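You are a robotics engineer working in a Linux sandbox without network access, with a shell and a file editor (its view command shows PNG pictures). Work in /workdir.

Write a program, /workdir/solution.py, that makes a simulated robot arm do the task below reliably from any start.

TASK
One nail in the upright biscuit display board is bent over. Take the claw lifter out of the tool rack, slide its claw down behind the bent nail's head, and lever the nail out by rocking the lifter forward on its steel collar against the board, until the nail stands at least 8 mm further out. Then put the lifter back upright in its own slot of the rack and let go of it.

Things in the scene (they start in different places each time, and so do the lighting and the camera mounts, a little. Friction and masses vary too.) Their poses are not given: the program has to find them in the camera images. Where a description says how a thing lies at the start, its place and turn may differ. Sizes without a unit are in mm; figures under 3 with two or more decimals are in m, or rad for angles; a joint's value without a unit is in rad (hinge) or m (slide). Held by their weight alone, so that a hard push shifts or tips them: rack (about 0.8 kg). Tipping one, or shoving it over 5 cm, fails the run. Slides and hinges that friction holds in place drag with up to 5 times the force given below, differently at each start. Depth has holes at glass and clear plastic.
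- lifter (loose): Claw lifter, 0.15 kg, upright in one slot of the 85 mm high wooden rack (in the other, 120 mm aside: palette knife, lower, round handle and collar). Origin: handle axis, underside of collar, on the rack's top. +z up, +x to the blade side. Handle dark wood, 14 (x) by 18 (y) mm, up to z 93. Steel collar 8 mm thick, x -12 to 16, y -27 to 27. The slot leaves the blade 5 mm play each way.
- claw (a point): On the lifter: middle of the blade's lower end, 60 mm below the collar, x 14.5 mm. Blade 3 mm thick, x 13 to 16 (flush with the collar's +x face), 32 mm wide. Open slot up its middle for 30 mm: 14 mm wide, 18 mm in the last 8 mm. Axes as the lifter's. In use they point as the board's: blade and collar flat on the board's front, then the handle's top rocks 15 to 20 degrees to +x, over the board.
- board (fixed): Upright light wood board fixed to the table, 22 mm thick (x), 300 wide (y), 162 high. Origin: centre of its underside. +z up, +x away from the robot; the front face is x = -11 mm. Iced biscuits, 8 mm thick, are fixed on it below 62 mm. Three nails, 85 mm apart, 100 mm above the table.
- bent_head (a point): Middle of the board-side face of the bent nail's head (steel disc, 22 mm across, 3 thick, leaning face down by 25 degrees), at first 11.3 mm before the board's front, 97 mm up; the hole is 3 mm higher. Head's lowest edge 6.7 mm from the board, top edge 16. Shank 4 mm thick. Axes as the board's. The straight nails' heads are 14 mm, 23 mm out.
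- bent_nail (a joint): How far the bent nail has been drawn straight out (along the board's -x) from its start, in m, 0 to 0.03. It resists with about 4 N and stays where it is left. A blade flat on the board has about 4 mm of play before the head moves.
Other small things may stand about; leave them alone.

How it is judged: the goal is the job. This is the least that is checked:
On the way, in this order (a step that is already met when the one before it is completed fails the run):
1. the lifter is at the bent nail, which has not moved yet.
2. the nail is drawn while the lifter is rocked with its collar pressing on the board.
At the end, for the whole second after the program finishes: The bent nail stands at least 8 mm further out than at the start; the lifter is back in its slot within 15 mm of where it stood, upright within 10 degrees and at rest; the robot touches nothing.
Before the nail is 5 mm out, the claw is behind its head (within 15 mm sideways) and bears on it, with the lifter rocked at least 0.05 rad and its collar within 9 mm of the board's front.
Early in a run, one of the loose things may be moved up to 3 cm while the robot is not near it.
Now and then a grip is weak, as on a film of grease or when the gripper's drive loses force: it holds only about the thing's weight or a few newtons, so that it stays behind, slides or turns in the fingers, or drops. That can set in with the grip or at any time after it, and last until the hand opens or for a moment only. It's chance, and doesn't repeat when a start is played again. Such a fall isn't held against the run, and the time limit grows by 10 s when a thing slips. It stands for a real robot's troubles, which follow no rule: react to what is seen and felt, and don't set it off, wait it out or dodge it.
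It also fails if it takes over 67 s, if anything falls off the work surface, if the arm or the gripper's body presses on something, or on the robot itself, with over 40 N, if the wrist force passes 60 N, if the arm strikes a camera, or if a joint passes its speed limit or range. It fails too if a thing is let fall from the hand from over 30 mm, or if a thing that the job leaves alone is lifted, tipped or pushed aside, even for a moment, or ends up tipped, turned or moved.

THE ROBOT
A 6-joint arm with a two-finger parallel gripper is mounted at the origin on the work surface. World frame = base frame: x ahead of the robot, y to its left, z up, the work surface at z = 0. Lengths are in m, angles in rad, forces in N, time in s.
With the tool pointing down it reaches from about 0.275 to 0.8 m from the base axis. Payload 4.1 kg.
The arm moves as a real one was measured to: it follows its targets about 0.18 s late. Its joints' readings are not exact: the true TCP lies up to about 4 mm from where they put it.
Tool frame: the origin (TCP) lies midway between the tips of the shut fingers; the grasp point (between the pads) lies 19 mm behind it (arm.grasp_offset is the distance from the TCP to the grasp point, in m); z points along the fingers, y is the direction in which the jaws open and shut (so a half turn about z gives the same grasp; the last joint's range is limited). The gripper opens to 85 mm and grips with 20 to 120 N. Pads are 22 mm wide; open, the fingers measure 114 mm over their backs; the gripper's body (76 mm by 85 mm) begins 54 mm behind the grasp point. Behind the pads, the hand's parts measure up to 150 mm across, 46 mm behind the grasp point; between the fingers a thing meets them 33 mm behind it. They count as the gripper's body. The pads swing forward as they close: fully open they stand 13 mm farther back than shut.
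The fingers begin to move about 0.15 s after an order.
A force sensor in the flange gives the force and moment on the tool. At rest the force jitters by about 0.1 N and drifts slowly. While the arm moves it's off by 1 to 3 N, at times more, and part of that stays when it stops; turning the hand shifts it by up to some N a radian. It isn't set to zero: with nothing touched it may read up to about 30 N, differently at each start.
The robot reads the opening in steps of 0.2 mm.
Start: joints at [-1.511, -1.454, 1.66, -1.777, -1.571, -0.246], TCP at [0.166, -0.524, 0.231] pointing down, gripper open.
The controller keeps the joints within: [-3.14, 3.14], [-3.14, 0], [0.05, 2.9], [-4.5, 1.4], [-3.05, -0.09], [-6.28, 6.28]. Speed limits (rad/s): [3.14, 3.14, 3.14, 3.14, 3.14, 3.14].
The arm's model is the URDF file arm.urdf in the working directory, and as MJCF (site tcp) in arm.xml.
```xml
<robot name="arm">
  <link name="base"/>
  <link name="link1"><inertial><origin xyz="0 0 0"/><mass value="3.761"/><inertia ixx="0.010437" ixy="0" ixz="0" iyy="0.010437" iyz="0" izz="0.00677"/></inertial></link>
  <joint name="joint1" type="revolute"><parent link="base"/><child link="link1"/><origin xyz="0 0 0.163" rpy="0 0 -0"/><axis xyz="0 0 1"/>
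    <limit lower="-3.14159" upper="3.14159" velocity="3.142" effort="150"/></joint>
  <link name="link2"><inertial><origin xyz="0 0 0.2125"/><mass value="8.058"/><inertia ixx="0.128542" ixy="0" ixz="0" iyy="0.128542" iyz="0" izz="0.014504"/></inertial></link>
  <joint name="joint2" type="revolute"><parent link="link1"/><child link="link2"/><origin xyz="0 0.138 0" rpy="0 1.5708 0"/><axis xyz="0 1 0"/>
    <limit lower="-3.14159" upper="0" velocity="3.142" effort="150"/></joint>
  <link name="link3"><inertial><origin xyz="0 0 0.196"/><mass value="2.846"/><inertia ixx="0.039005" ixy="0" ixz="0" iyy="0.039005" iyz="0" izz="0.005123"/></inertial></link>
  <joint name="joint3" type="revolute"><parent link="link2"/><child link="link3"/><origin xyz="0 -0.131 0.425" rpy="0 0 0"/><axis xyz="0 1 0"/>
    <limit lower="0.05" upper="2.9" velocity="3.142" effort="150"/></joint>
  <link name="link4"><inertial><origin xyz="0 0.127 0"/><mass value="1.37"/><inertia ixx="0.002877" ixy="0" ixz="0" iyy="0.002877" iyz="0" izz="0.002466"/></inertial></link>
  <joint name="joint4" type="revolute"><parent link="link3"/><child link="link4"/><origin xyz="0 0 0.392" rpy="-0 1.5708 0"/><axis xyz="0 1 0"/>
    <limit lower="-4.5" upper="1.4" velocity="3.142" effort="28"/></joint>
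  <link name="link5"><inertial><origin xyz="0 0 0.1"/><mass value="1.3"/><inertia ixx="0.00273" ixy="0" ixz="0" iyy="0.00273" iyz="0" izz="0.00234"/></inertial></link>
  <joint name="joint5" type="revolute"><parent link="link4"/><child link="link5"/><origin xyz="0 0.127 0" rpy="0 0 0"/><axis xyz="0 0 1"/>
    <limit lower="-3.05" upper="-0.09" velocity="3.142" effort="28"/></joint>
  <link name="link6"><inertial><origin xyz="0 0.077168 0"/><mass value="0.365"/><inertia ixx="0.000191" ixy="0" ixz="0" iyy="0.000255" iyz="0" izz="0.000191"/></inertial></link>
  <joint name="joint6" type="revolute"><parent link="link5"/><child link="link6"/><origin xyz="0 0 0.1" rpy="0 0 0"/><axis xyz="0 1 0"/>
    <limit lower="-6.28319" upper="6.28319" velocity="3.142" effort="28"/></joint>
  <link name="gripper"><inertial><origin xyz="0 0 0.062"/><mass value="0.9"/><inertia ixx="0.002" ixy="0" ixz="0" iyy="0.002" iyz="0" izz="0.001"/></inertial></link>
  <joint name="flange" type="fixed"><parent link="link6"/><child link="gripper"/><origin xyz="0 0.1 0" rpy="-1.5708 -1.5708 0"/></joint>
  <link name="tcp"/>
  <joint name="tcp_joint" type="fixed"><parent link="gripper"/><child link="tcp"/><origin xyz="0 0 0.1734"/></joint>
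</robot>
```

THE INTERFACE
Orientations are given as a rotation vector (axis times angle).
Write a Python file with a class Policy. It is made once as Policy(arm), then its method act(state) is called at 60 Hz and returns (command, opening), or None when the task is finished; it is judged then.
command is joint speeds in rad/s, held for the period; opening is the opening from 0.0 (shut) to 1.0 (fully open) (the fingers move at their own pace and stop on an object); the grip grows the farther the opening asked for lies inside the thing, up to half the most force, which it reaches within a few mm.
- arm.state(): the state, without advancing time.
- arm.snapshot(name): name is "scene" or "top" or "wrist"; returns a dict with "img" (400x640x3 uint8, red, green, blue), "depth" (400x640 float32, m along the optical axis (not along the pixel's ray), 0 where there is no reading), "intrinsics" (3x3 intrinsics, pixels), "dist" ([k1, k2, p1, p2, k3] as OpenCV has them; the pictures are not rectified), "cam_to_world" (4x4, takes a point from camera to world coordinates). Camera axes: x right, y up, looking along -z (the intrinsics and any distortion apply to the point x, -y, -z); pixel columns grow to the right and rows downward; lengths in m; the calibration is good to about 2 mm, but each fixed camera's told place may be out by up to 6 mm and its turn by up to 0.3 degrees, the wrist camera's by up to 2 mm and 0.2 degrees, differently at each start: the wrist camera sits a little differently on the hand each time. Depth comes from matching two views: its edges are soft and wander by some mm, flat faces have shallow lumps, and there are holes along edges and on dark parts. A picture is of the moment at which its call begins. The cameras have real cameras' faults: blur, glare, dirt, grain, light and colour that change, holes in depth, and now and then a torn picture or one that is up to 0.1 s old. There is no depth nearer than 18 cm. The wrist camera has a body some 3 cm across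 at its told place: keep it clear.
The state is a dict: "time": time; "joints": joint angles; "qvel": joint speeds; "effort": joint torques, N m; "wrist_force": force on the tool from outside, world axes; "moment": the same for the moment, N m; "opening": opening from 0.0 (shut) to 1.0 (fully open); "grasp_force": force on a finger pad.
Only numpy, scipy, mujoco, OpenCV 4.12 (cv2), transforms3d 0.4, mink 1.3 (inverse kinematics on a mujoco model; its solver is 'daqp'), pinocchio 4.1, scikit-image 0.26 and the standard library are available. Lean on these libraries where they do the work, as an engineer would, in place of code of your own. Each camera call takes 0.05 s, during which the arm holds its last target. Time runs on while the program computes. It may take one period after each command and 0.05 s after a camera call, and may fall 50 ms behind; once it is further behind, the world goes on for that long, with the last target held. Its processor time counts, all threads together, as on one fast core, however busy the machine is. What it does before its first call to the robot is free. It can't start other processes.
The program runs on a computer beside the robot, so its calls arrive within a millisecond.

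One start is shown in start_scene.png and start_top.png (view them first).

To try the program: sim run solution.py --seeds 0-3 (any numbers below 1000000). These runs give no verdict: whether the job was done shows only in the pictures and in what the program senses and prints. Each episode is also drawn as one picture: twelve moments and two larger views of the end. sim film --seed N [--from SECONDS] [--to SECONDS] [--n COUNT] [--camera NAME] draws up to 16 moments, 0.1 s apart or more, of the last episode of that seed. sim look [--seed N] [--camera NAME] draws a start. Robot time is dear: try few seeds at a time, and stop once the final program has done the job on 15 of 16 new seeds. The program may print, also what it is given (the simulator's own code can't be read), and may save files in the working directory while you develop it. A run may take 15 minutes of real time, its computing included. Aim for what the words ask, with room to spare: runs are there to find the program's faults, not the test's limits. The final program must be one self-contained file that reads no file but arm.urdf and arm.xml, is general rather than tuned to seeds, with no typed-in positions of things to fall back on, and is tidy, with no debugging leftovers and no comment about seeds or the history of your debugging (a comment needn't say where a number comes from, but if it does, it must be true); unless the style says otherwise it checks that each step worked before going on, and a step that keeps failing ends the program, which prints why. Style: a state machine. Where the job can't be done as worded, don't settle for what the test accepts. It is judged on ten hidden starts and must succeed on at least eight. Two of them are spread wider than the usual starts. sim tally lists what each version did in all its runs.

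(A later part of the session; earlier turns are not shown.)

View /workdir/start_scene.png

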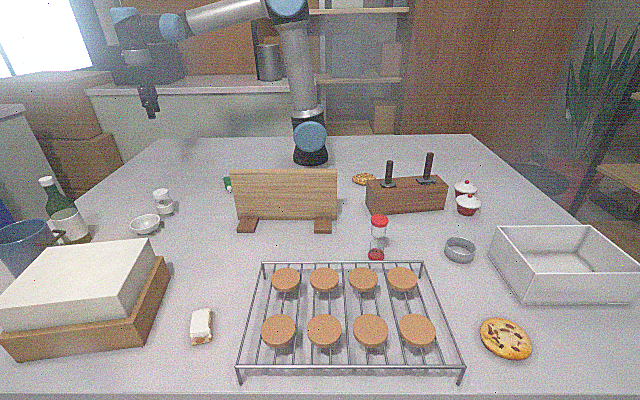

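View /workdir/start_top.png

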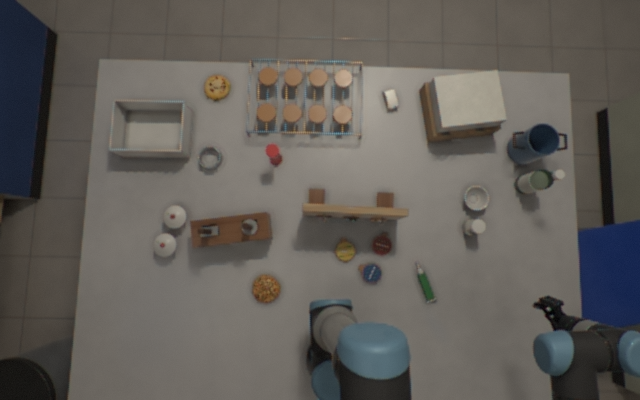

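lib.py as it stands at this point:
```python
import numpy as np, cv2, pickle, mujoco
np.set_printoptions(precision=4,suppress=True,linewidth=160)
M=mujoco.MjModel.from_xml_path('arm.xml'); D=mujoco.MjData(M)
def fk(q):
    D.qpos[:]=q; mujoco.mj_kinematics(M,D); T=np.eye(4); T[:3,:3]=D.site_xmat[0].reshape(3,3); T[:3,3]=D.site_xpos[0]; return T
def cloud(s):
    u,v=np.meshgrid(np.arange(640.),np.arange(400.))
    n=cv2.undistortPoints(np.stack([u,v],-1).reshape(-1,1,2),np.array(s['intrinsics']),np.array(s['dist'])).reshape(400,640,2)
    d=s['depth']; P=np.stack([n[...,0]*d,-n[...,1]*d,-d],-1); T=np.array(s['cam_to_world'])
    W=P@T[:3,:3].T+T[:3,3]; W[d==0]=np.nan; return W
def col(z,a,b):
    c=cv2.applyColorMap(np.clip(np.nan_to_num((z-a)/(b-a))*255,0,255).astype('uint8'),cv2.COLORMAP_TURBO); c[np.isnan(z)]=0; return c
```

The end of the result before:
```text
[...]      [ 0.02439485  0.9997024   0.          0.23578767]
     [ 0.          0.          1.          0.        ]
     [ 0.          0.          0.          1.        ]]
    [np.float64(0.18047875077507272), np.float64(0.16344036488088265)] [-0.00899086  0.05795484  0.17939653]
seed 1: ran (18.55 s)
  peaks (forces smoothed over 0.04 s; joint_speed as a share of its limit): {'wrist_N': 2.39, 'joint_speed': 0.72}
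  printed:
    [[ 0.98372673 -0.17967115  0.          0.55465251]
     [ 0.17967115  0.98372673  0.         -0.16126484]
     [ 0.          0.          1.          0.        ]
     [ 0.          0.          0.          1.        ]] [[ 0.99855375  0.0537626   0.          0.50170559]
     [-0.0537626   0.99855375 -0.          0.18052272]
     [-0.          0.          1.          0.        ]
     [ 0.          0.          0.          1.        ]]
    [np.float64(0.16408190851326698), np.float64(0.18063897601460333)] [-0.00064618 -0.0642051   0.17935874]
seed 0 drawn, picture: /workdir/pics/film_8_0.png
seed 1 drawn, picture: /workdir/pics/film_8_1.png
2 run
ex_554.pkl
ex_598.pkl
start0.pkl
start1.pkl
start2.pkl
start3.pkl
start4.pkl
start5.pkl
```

```bash
cd /workdir; python3 -c "
from lib import *
for f in (598,554):
  log,p,B,R=pickle.load(open(f'd/ex_{f}.pkl','rb'))
  for nm,ks in (('a',['A','A2','B','R','R2']),('b',['R3','G','H','H2','H3'])):
    cv2.imwrite(f'm{nm}{f}.png',np.vstack([np.hstack([p[k]['img'][...,::-1],col(cloud(p[k])[...,2],0,.2) if k[0]!='H' else col(np.where(p[k]['depth']>0,p[k]['depth'],np.nan),.17,.35)]) for k in ks]))
"
```

View /workdir/ma598.png

View /workdir/mb598.png

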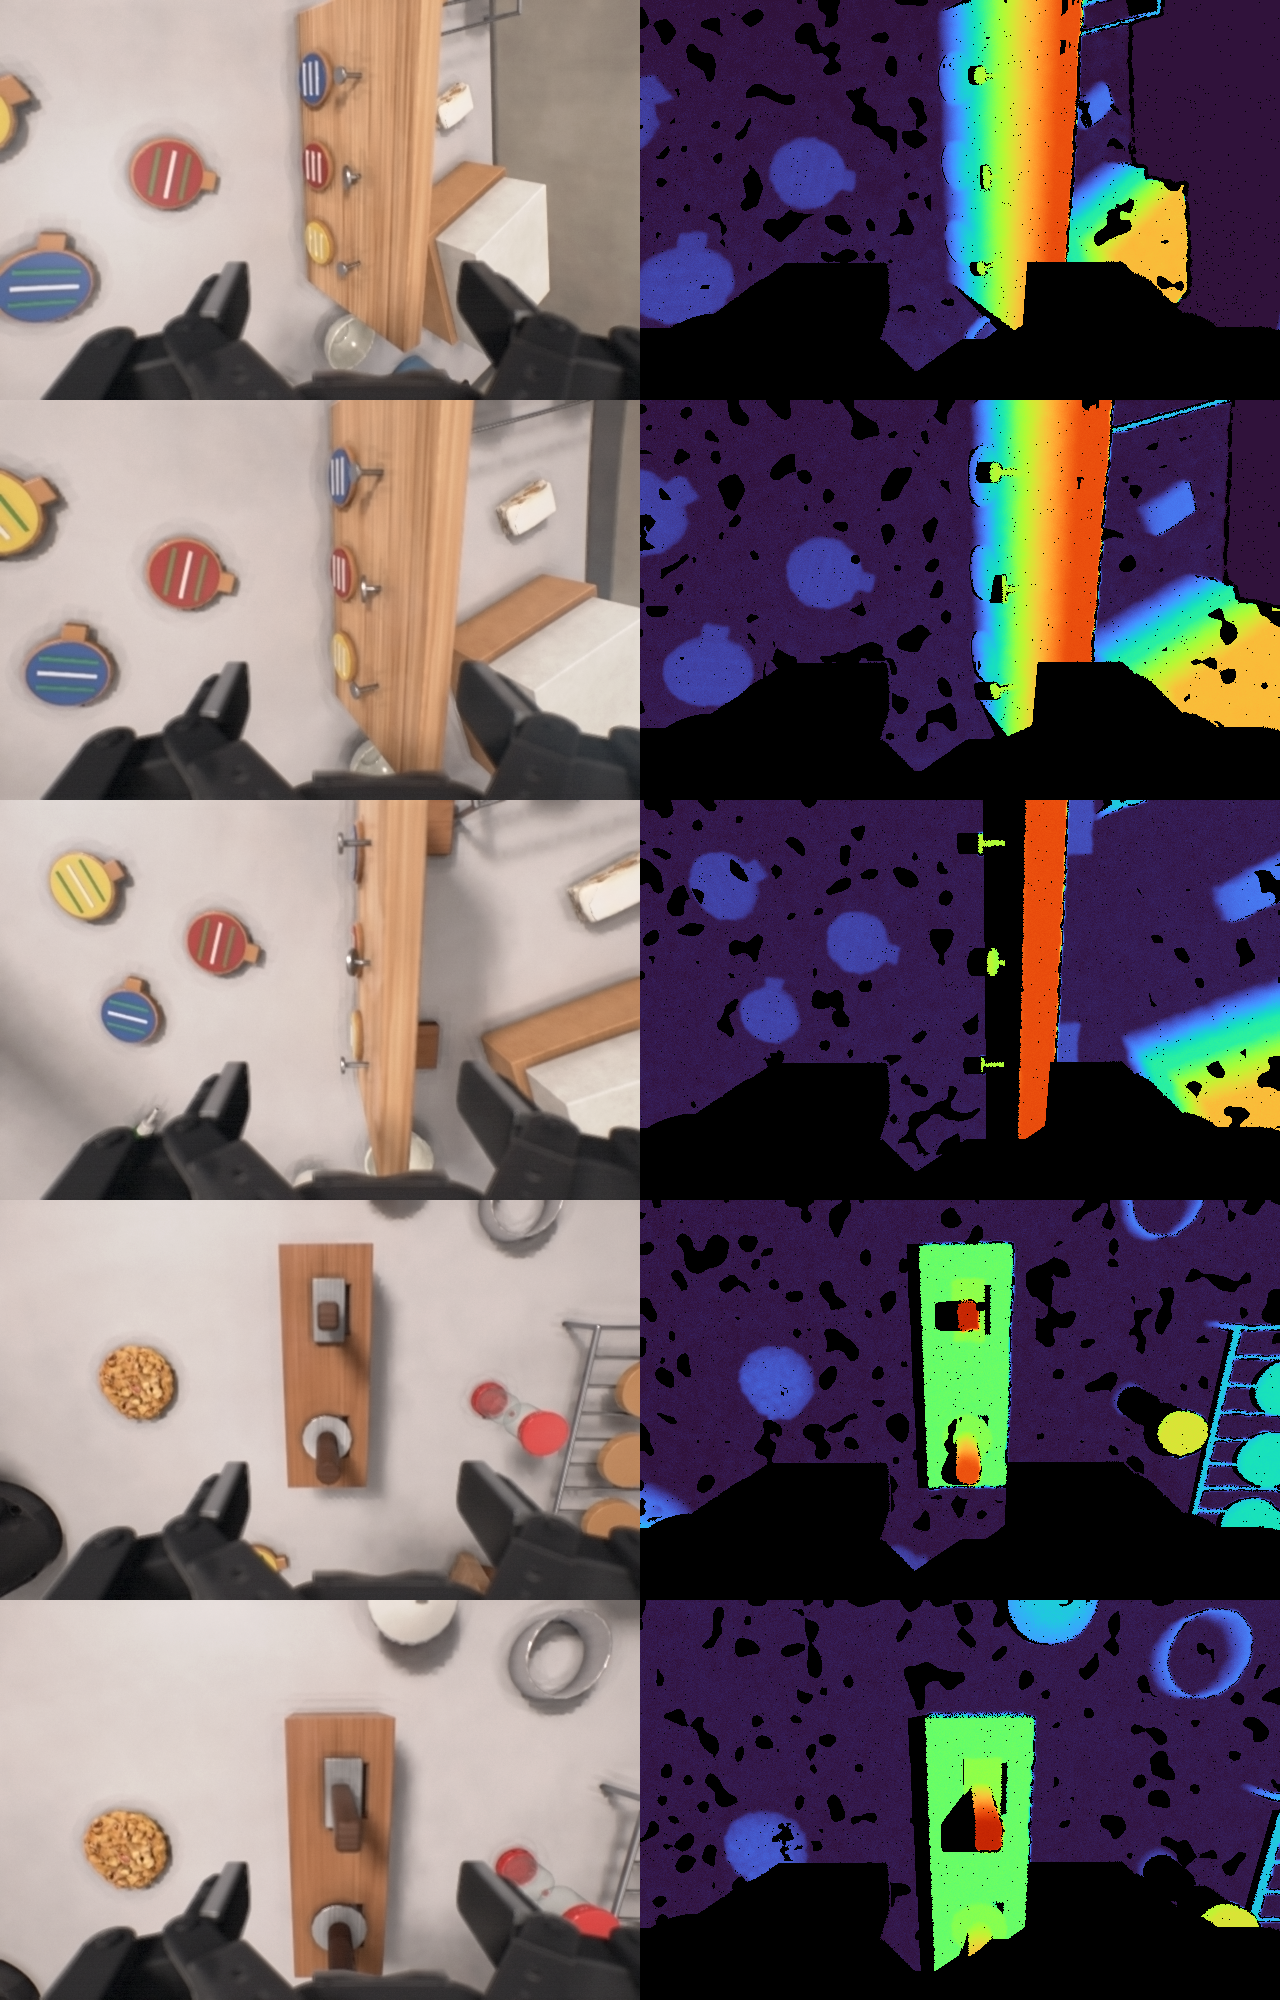

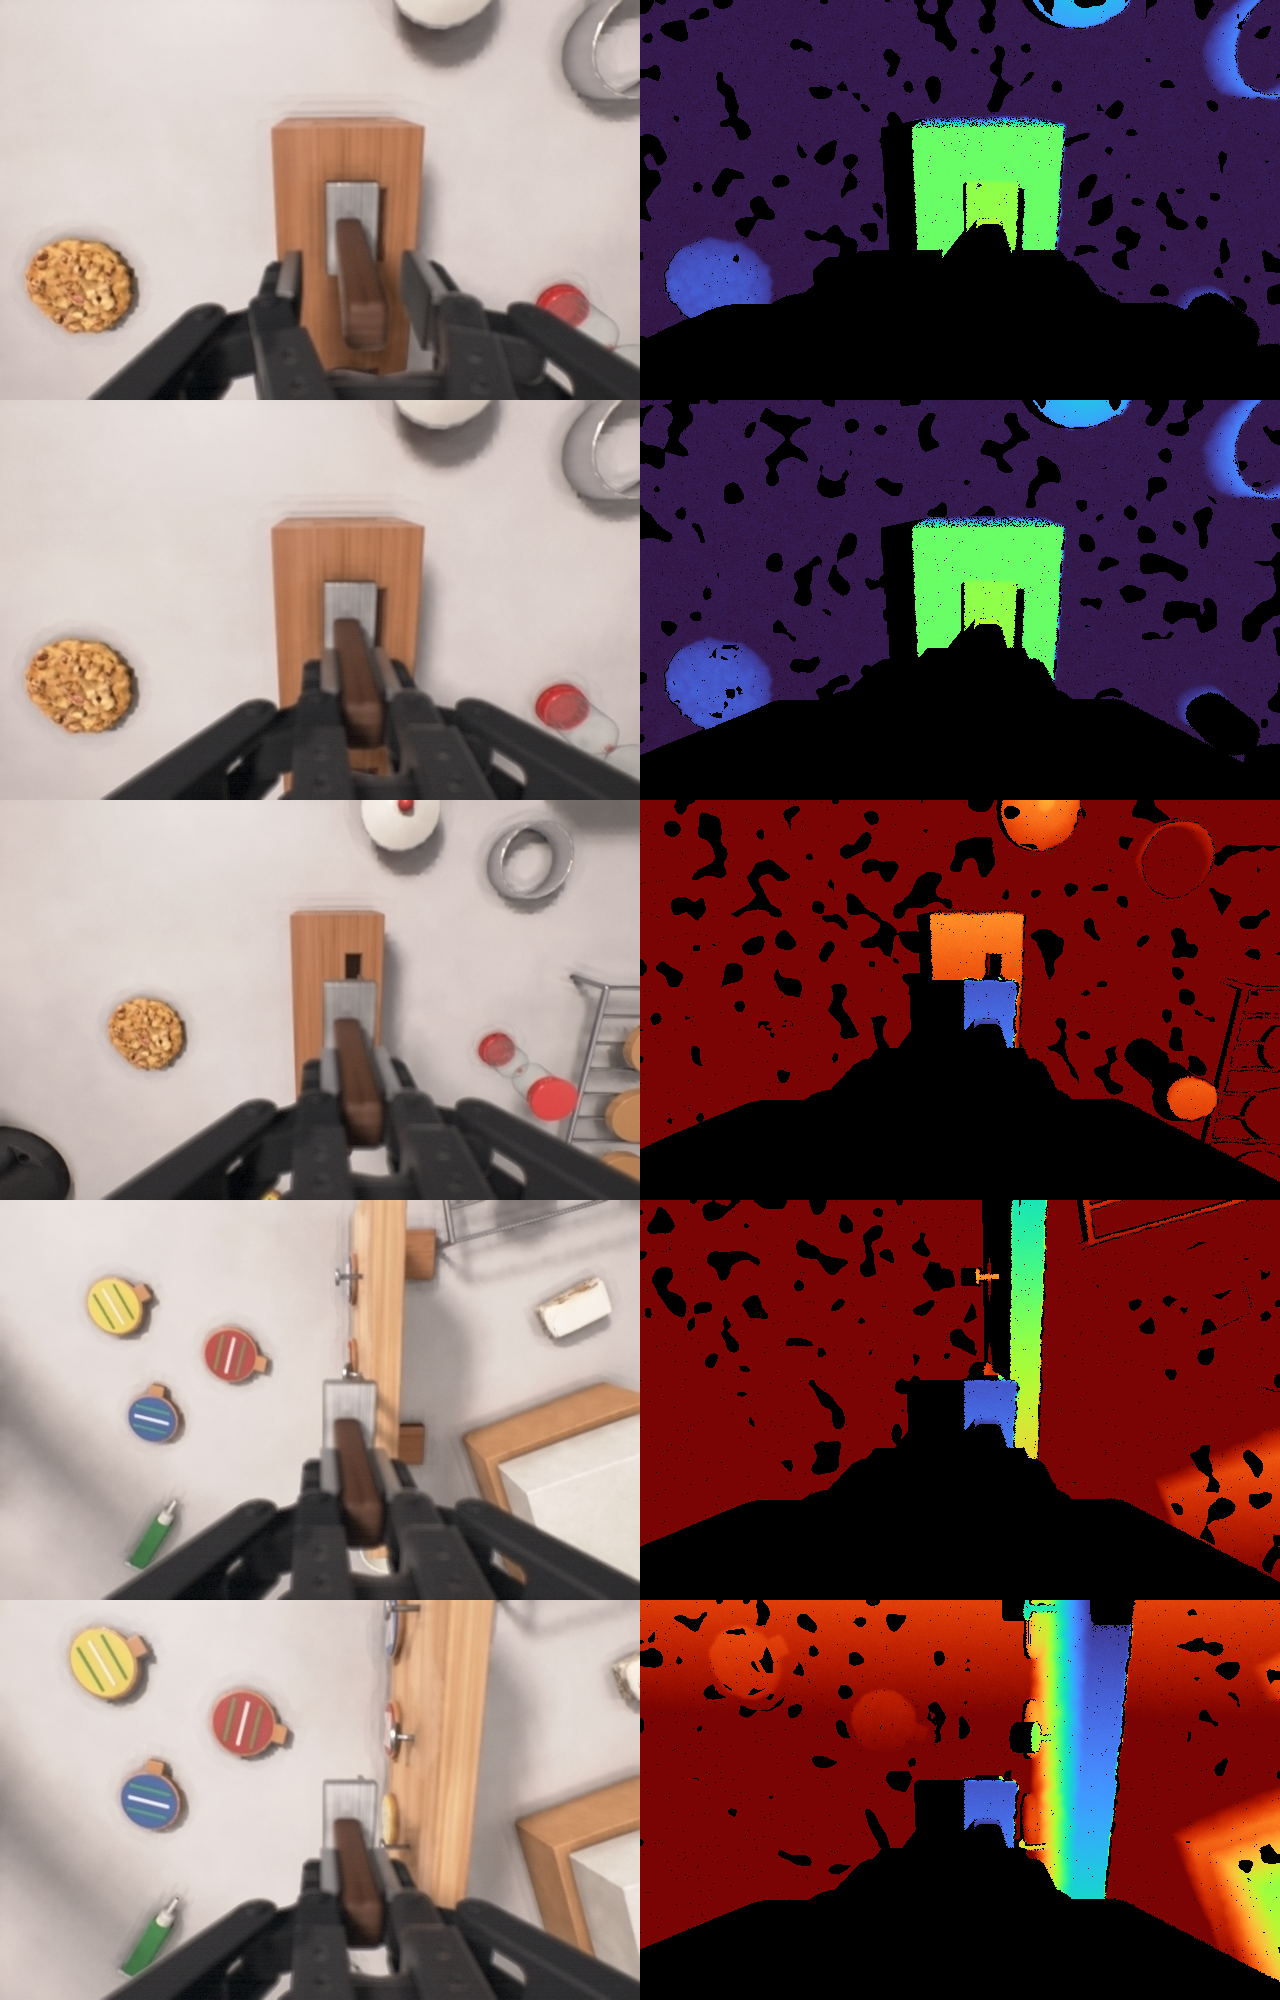

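```bash
cd /workdir; cat >> lib.py <<'E'
def scat(P,ax,lim,cax,cl,s=4000):
    w=int((lim[1]-lim[0])*s);h=int((lim[3]-lim[2])*s); im=np.full((h,w,3),255,'uint8')
    for x in np.arange(np.ceil(lim[0]*100),lim[1]*100): u=int((x/100-lim[0])*s); cv2.line(im,(u,0),(u,h),(150,150,150) if x==0 else (225,225,225))
    for x in np.arange(np.ceil(lim[2]*100),lim[3]*100): u=int((lim[3]-x/100)*s); cv2.line(im,(0,u),(w,u),(150,150,150) if x==0 else (225,225,225))
    if len(P):
      c=col(P[:,cax][:,None],*cl)[:,0]
      for p,k in zip(P,c): cv2.circle(im,(int((p[ax[0]]-lim[0])*s),int((lim[3]-p[ax[1]])*s)),1,tuple(map(int,k)),-1)
    return im
def loc(s,T):
    P=cloud(s).reshape(-1,3); P=P[np.isfinite(P[:,0])]; return (P-T[:3,3])@T[:3,:3]
E
python3 -c "
from lib import *
rows=[]
for f in (598,554):
  log,p,B,R=pickle.load(open(f'd/ex_{f}.pkl','rb'))
  for k in ('A','A2','B','H3'):
    P=loc(p[k],B); P=P[(P[:,2]>.075)&(P[:,2]<.17)&(abs(P[:,0])<.05)&(abs(P[:,1])<.17)]
    rows.append(np.hstack([scat(P[P[:,2]<.125],(1,0),(-.16,.16,-.045,.015),2,(.075,.125)),scat(P,(0,2),(-.045,.02,.08,.14),1,(-.1,.1))]))
h=min(r.shape[0] for r in rows)
cv2.imwrite('m.png',np.vstack(rows))
"
```

View /workdir/ma554.png

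View /workdir/m.png

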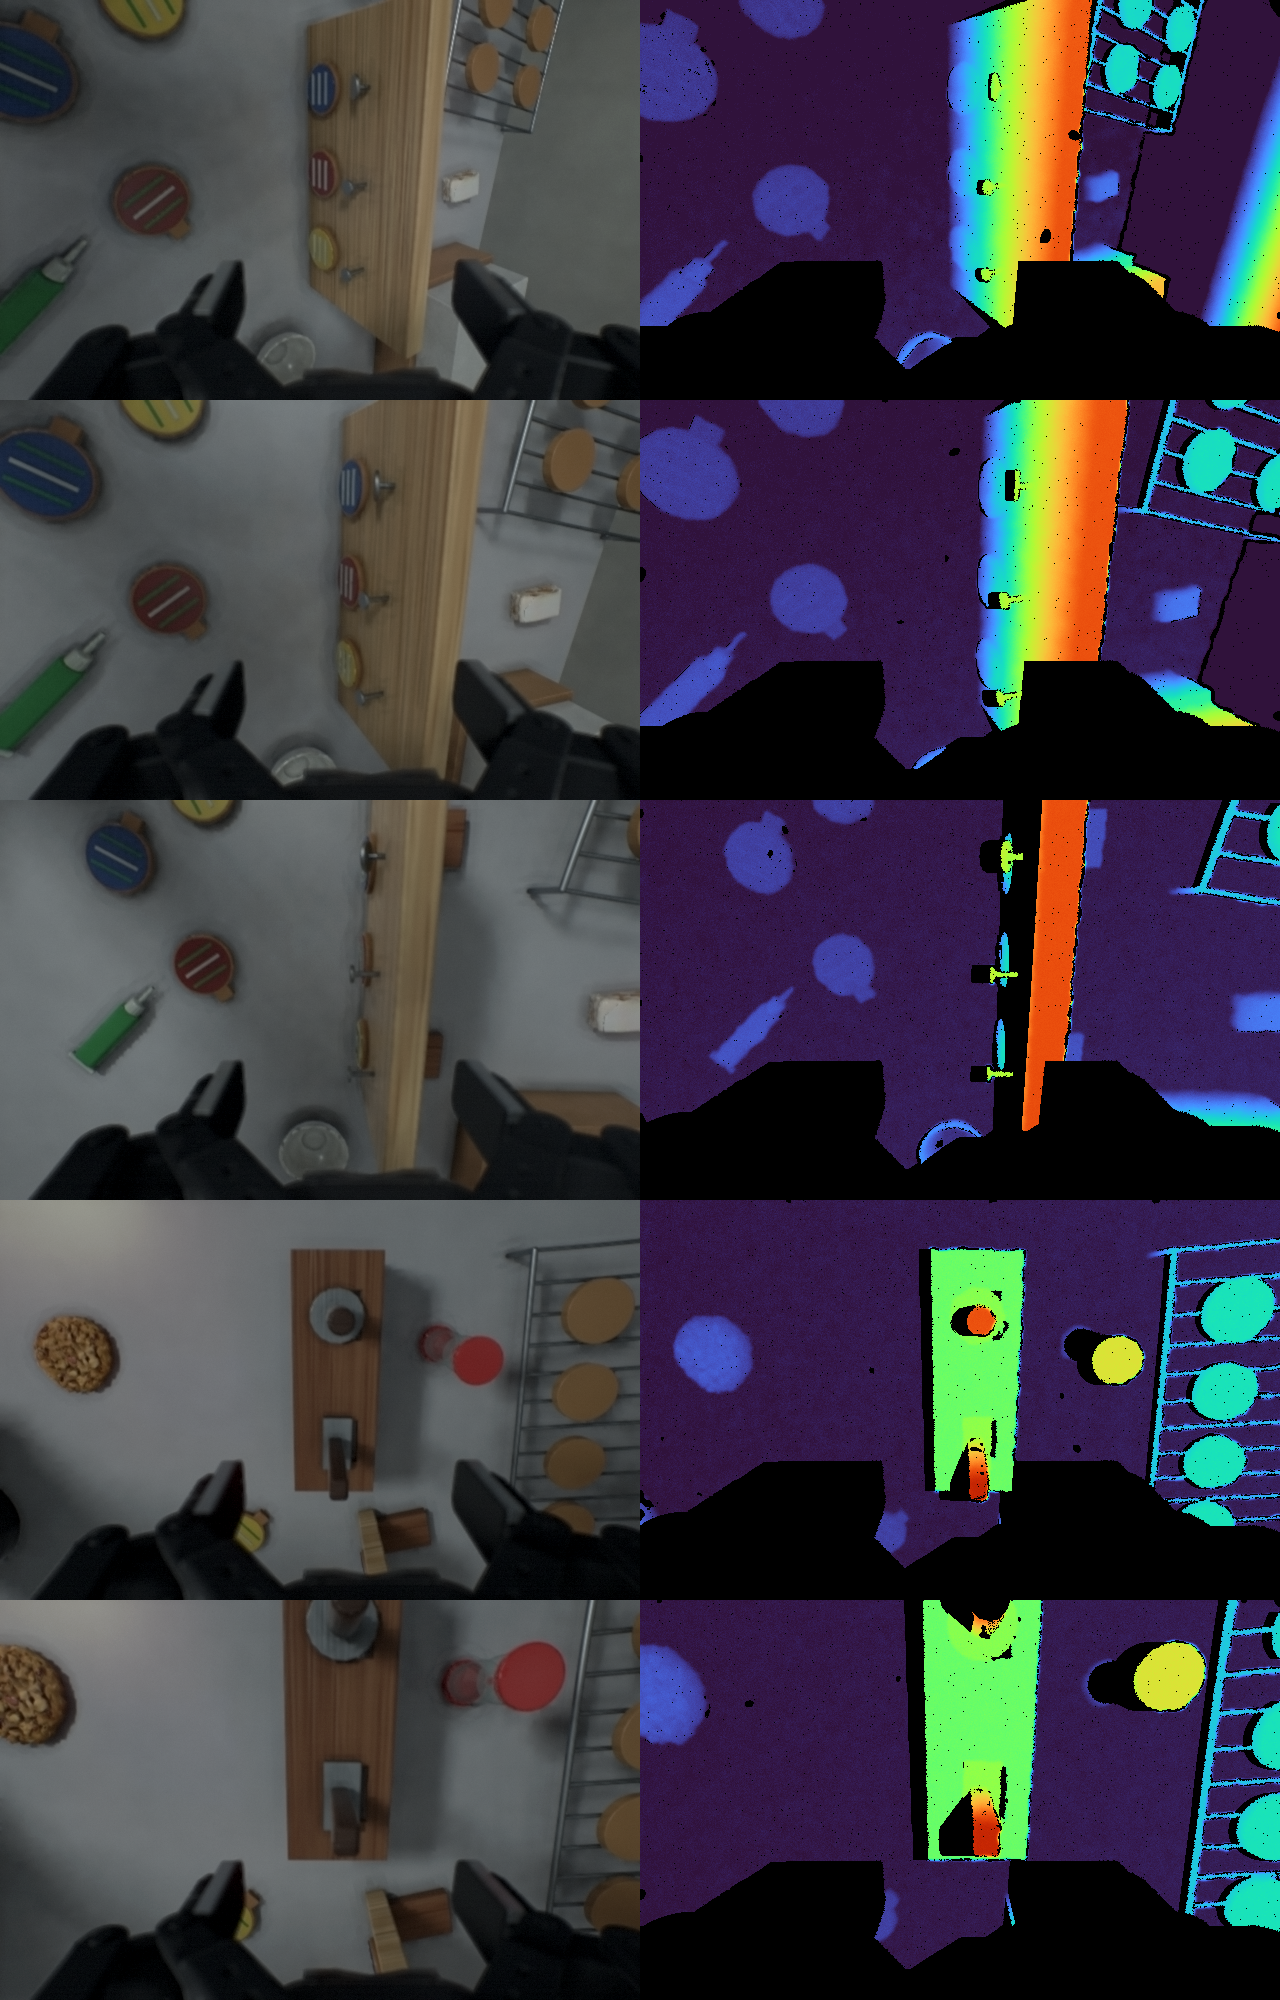

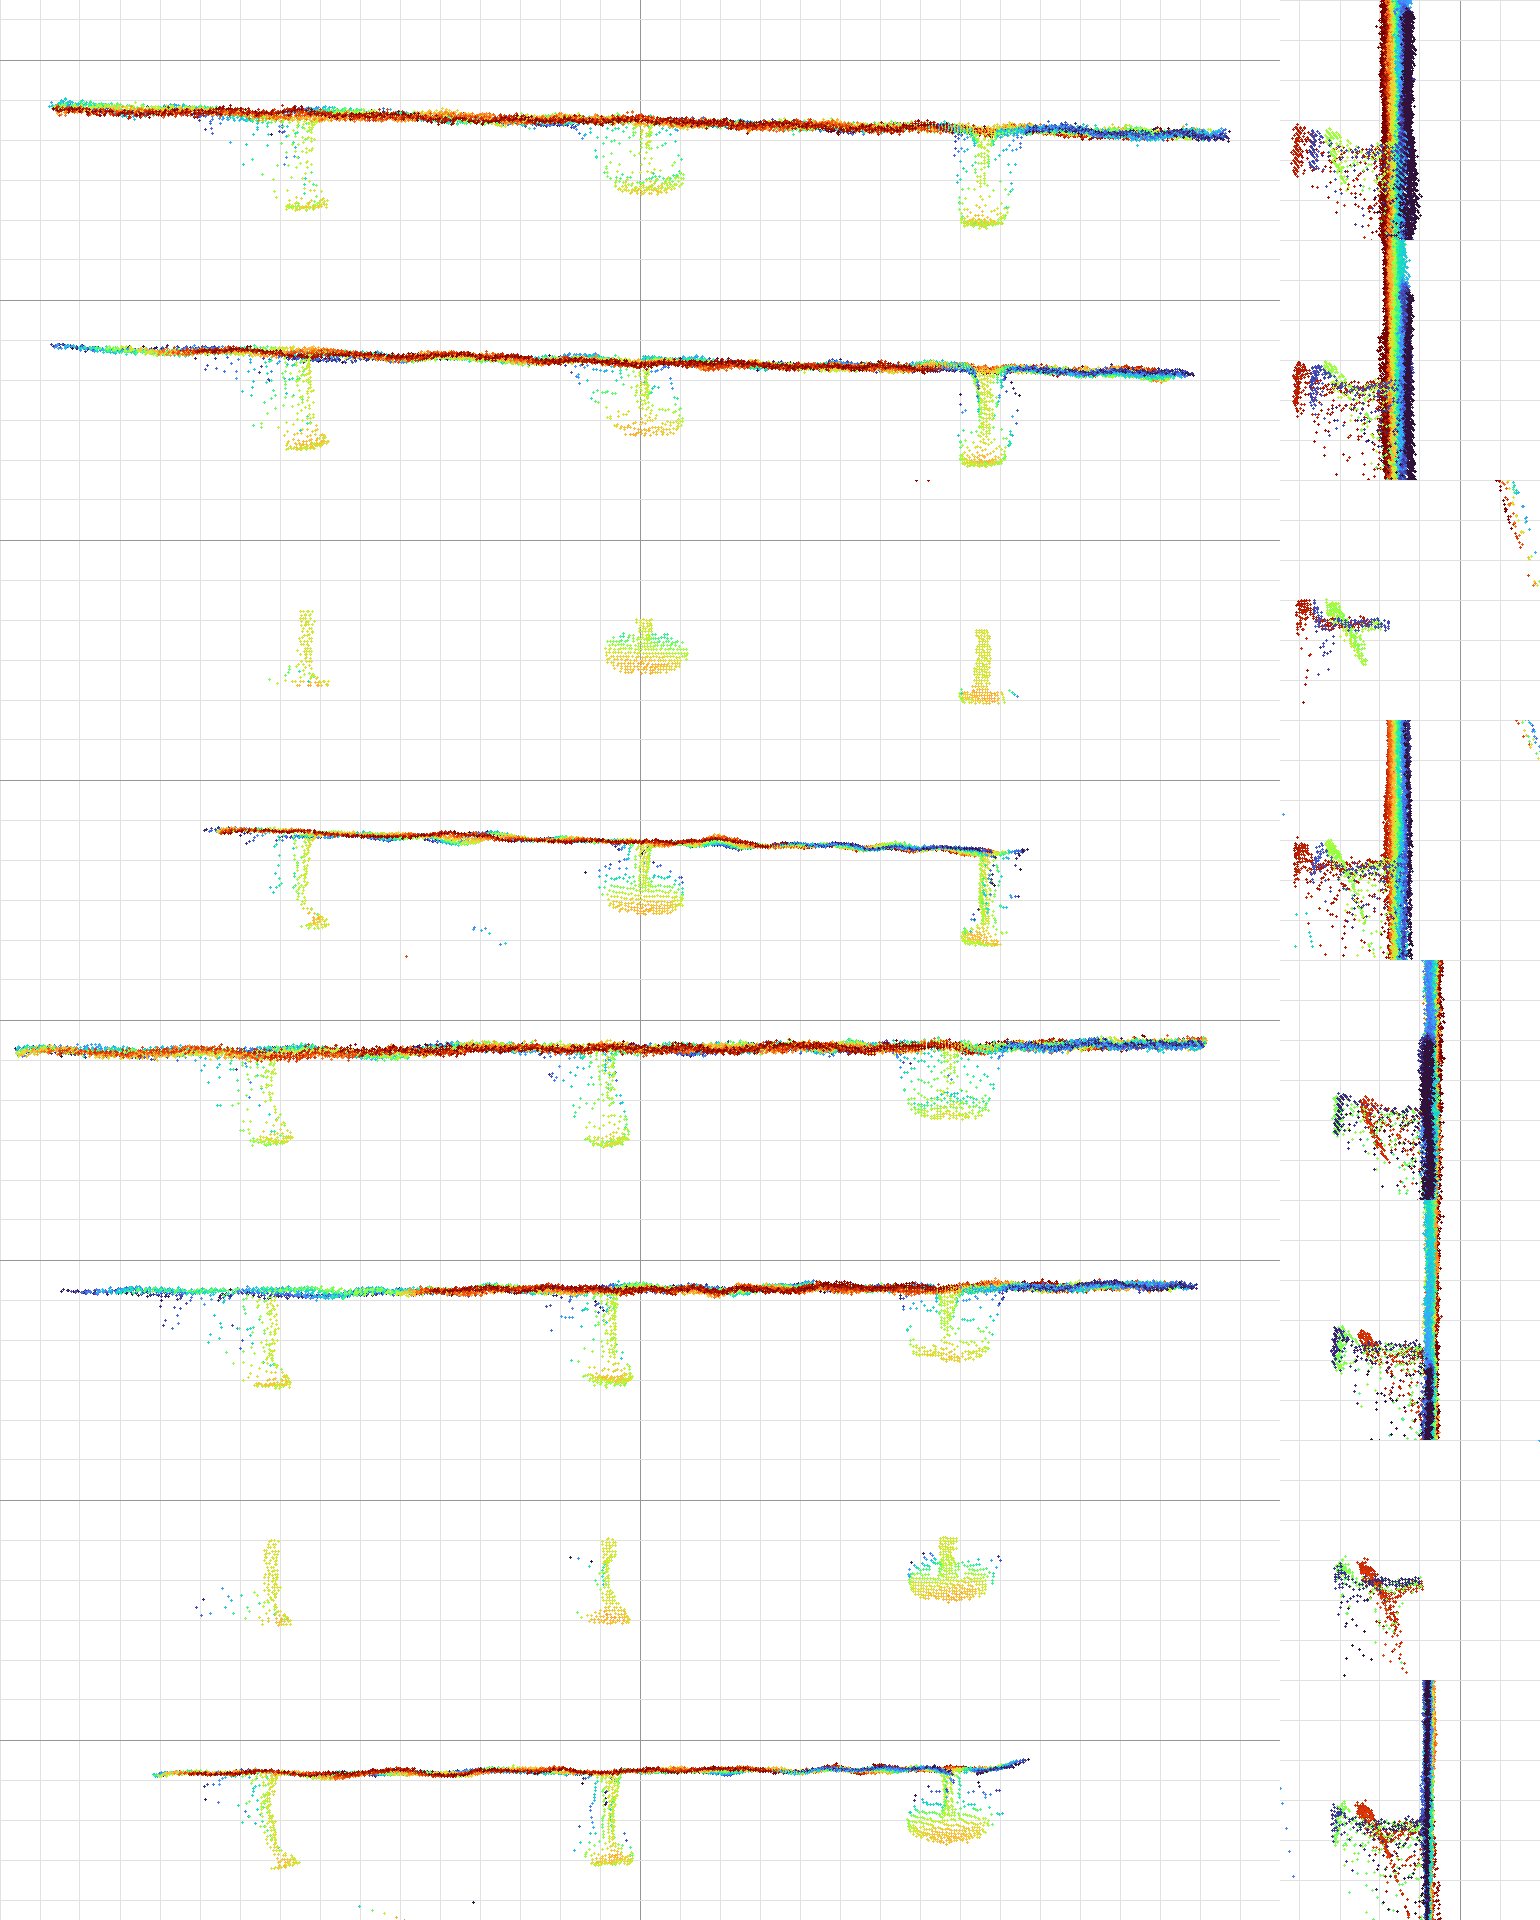

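```bash
cd /workdir; cat >> lib.py <<'E'
def plot(t,Ys,w=1500,h=220):
    out=[]
    for name,Y in Ys:
        Y=np.asarray(Y).reshape(len(t),-1); im=np.full((h,w,3),255,'uint8'); a,b=np.nanmin(Y),np.nanmax(Y)+1e-9
        X=((t-t[0])/(t[-1]-t[0])*(w-1))
        for s in range(int(np.ceil(t[0])),int(t[-1])+1):
            u=int((s-t[0])/(t[-1]-t[0])*(w-1)); cv2.line(im,(u,0),(u,h),(225,)*3); cv2.putText(im,str(s),(u,h-3),0,.35,(0,0,0))
        st=10**np.floor(np.log10((b-a)/2)); st*=2 if (b-a)/st>10 else 1
        for y in np.arange(np.ceil(a/st)*st,b,st):
            v=int((b-y)/(b-a)*(h-10)+5); cv2.line(im,(0,v),(w,v),(225,)*3); cv2.putText(im,f'{y:.3g}',(0,v),0,.35,(0,0,0))
        for j in range(Y.shape[1]): cv2.polylines(im,[np.c_[X,(b-Y[:,j])/(b-a)*(h-10)+5].astype('int32')],False,[(0,0,255),(0,160,0),(255,0,0),(0,150,200),(200,0,200),(0,0,0)][j])
        cv2.putText(im,name,(60,15),0,.5,(0,0,0)); im[-1]=0; out.append(im)
    return np.vstack(out)
E
python3 -c "
from lib import *
rows=[]
for f,y in ((598,.058),(554,-.064)):
  log,p,B,R=pickle.load(open(f'd/ex_{f}.pkl','rb'))
  r1=[];r2=[]
  for k in ('R','R2','R3','H','H3'):
    T=R.copy(); T[:3,3]+=T[:3,1]*y+[0,0,.085]
    if k[0]=='H': T=fk(p[k]['st']['joints'])@np.array([[0,1,0,0],[1,0,0,0],[0,0,-1,.05],[0,0,0,1]])
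    P=loc(p[k],T); P=P[(P[:,2]>-.02)&(abs(P[:,0])<.04)&(abs(P[:,1])<.04)]; P=P[np.argsort(P[:,2])]
    r1.append(scat(P,(0,1),(-.035,.035,-.04,.04),2,(-.01,.02),4500)); r2.append(scat(P,(1,2),(-.035,.035,-.01,.1),0,(-.02,.02),4500))
  rows+=[np.hstack(r1),np.hstack(r2)]
cv2.imwrite('m.png',np.vstack(rows))
t=np.array([s['time'] for s,q in log]); g=lambda k:np.array([s[k] for s,q in log])
e=np.array([fk(q)[:3,3]-fk(s['joints'])[:3,3] for s,q in log])
cv2.imwrite('m2.png',plot(t,[('F',g('wrist_force')-g('wrist_force')[0]),('M',g('moment')-g('moment')[0]),('err',np.clip(e,-.003,.003)*1000),('op',g('opening')),('gf',g('grasp_force'))]))
print(g('opening')[-1]*85,g('grasp_force')[-5:])
"
```

View /workdir/m.png

View /workdir/m2.png

```text
13.168032786885245 [58.4869 58.4867 58.4865 58.487  58.4868]
```

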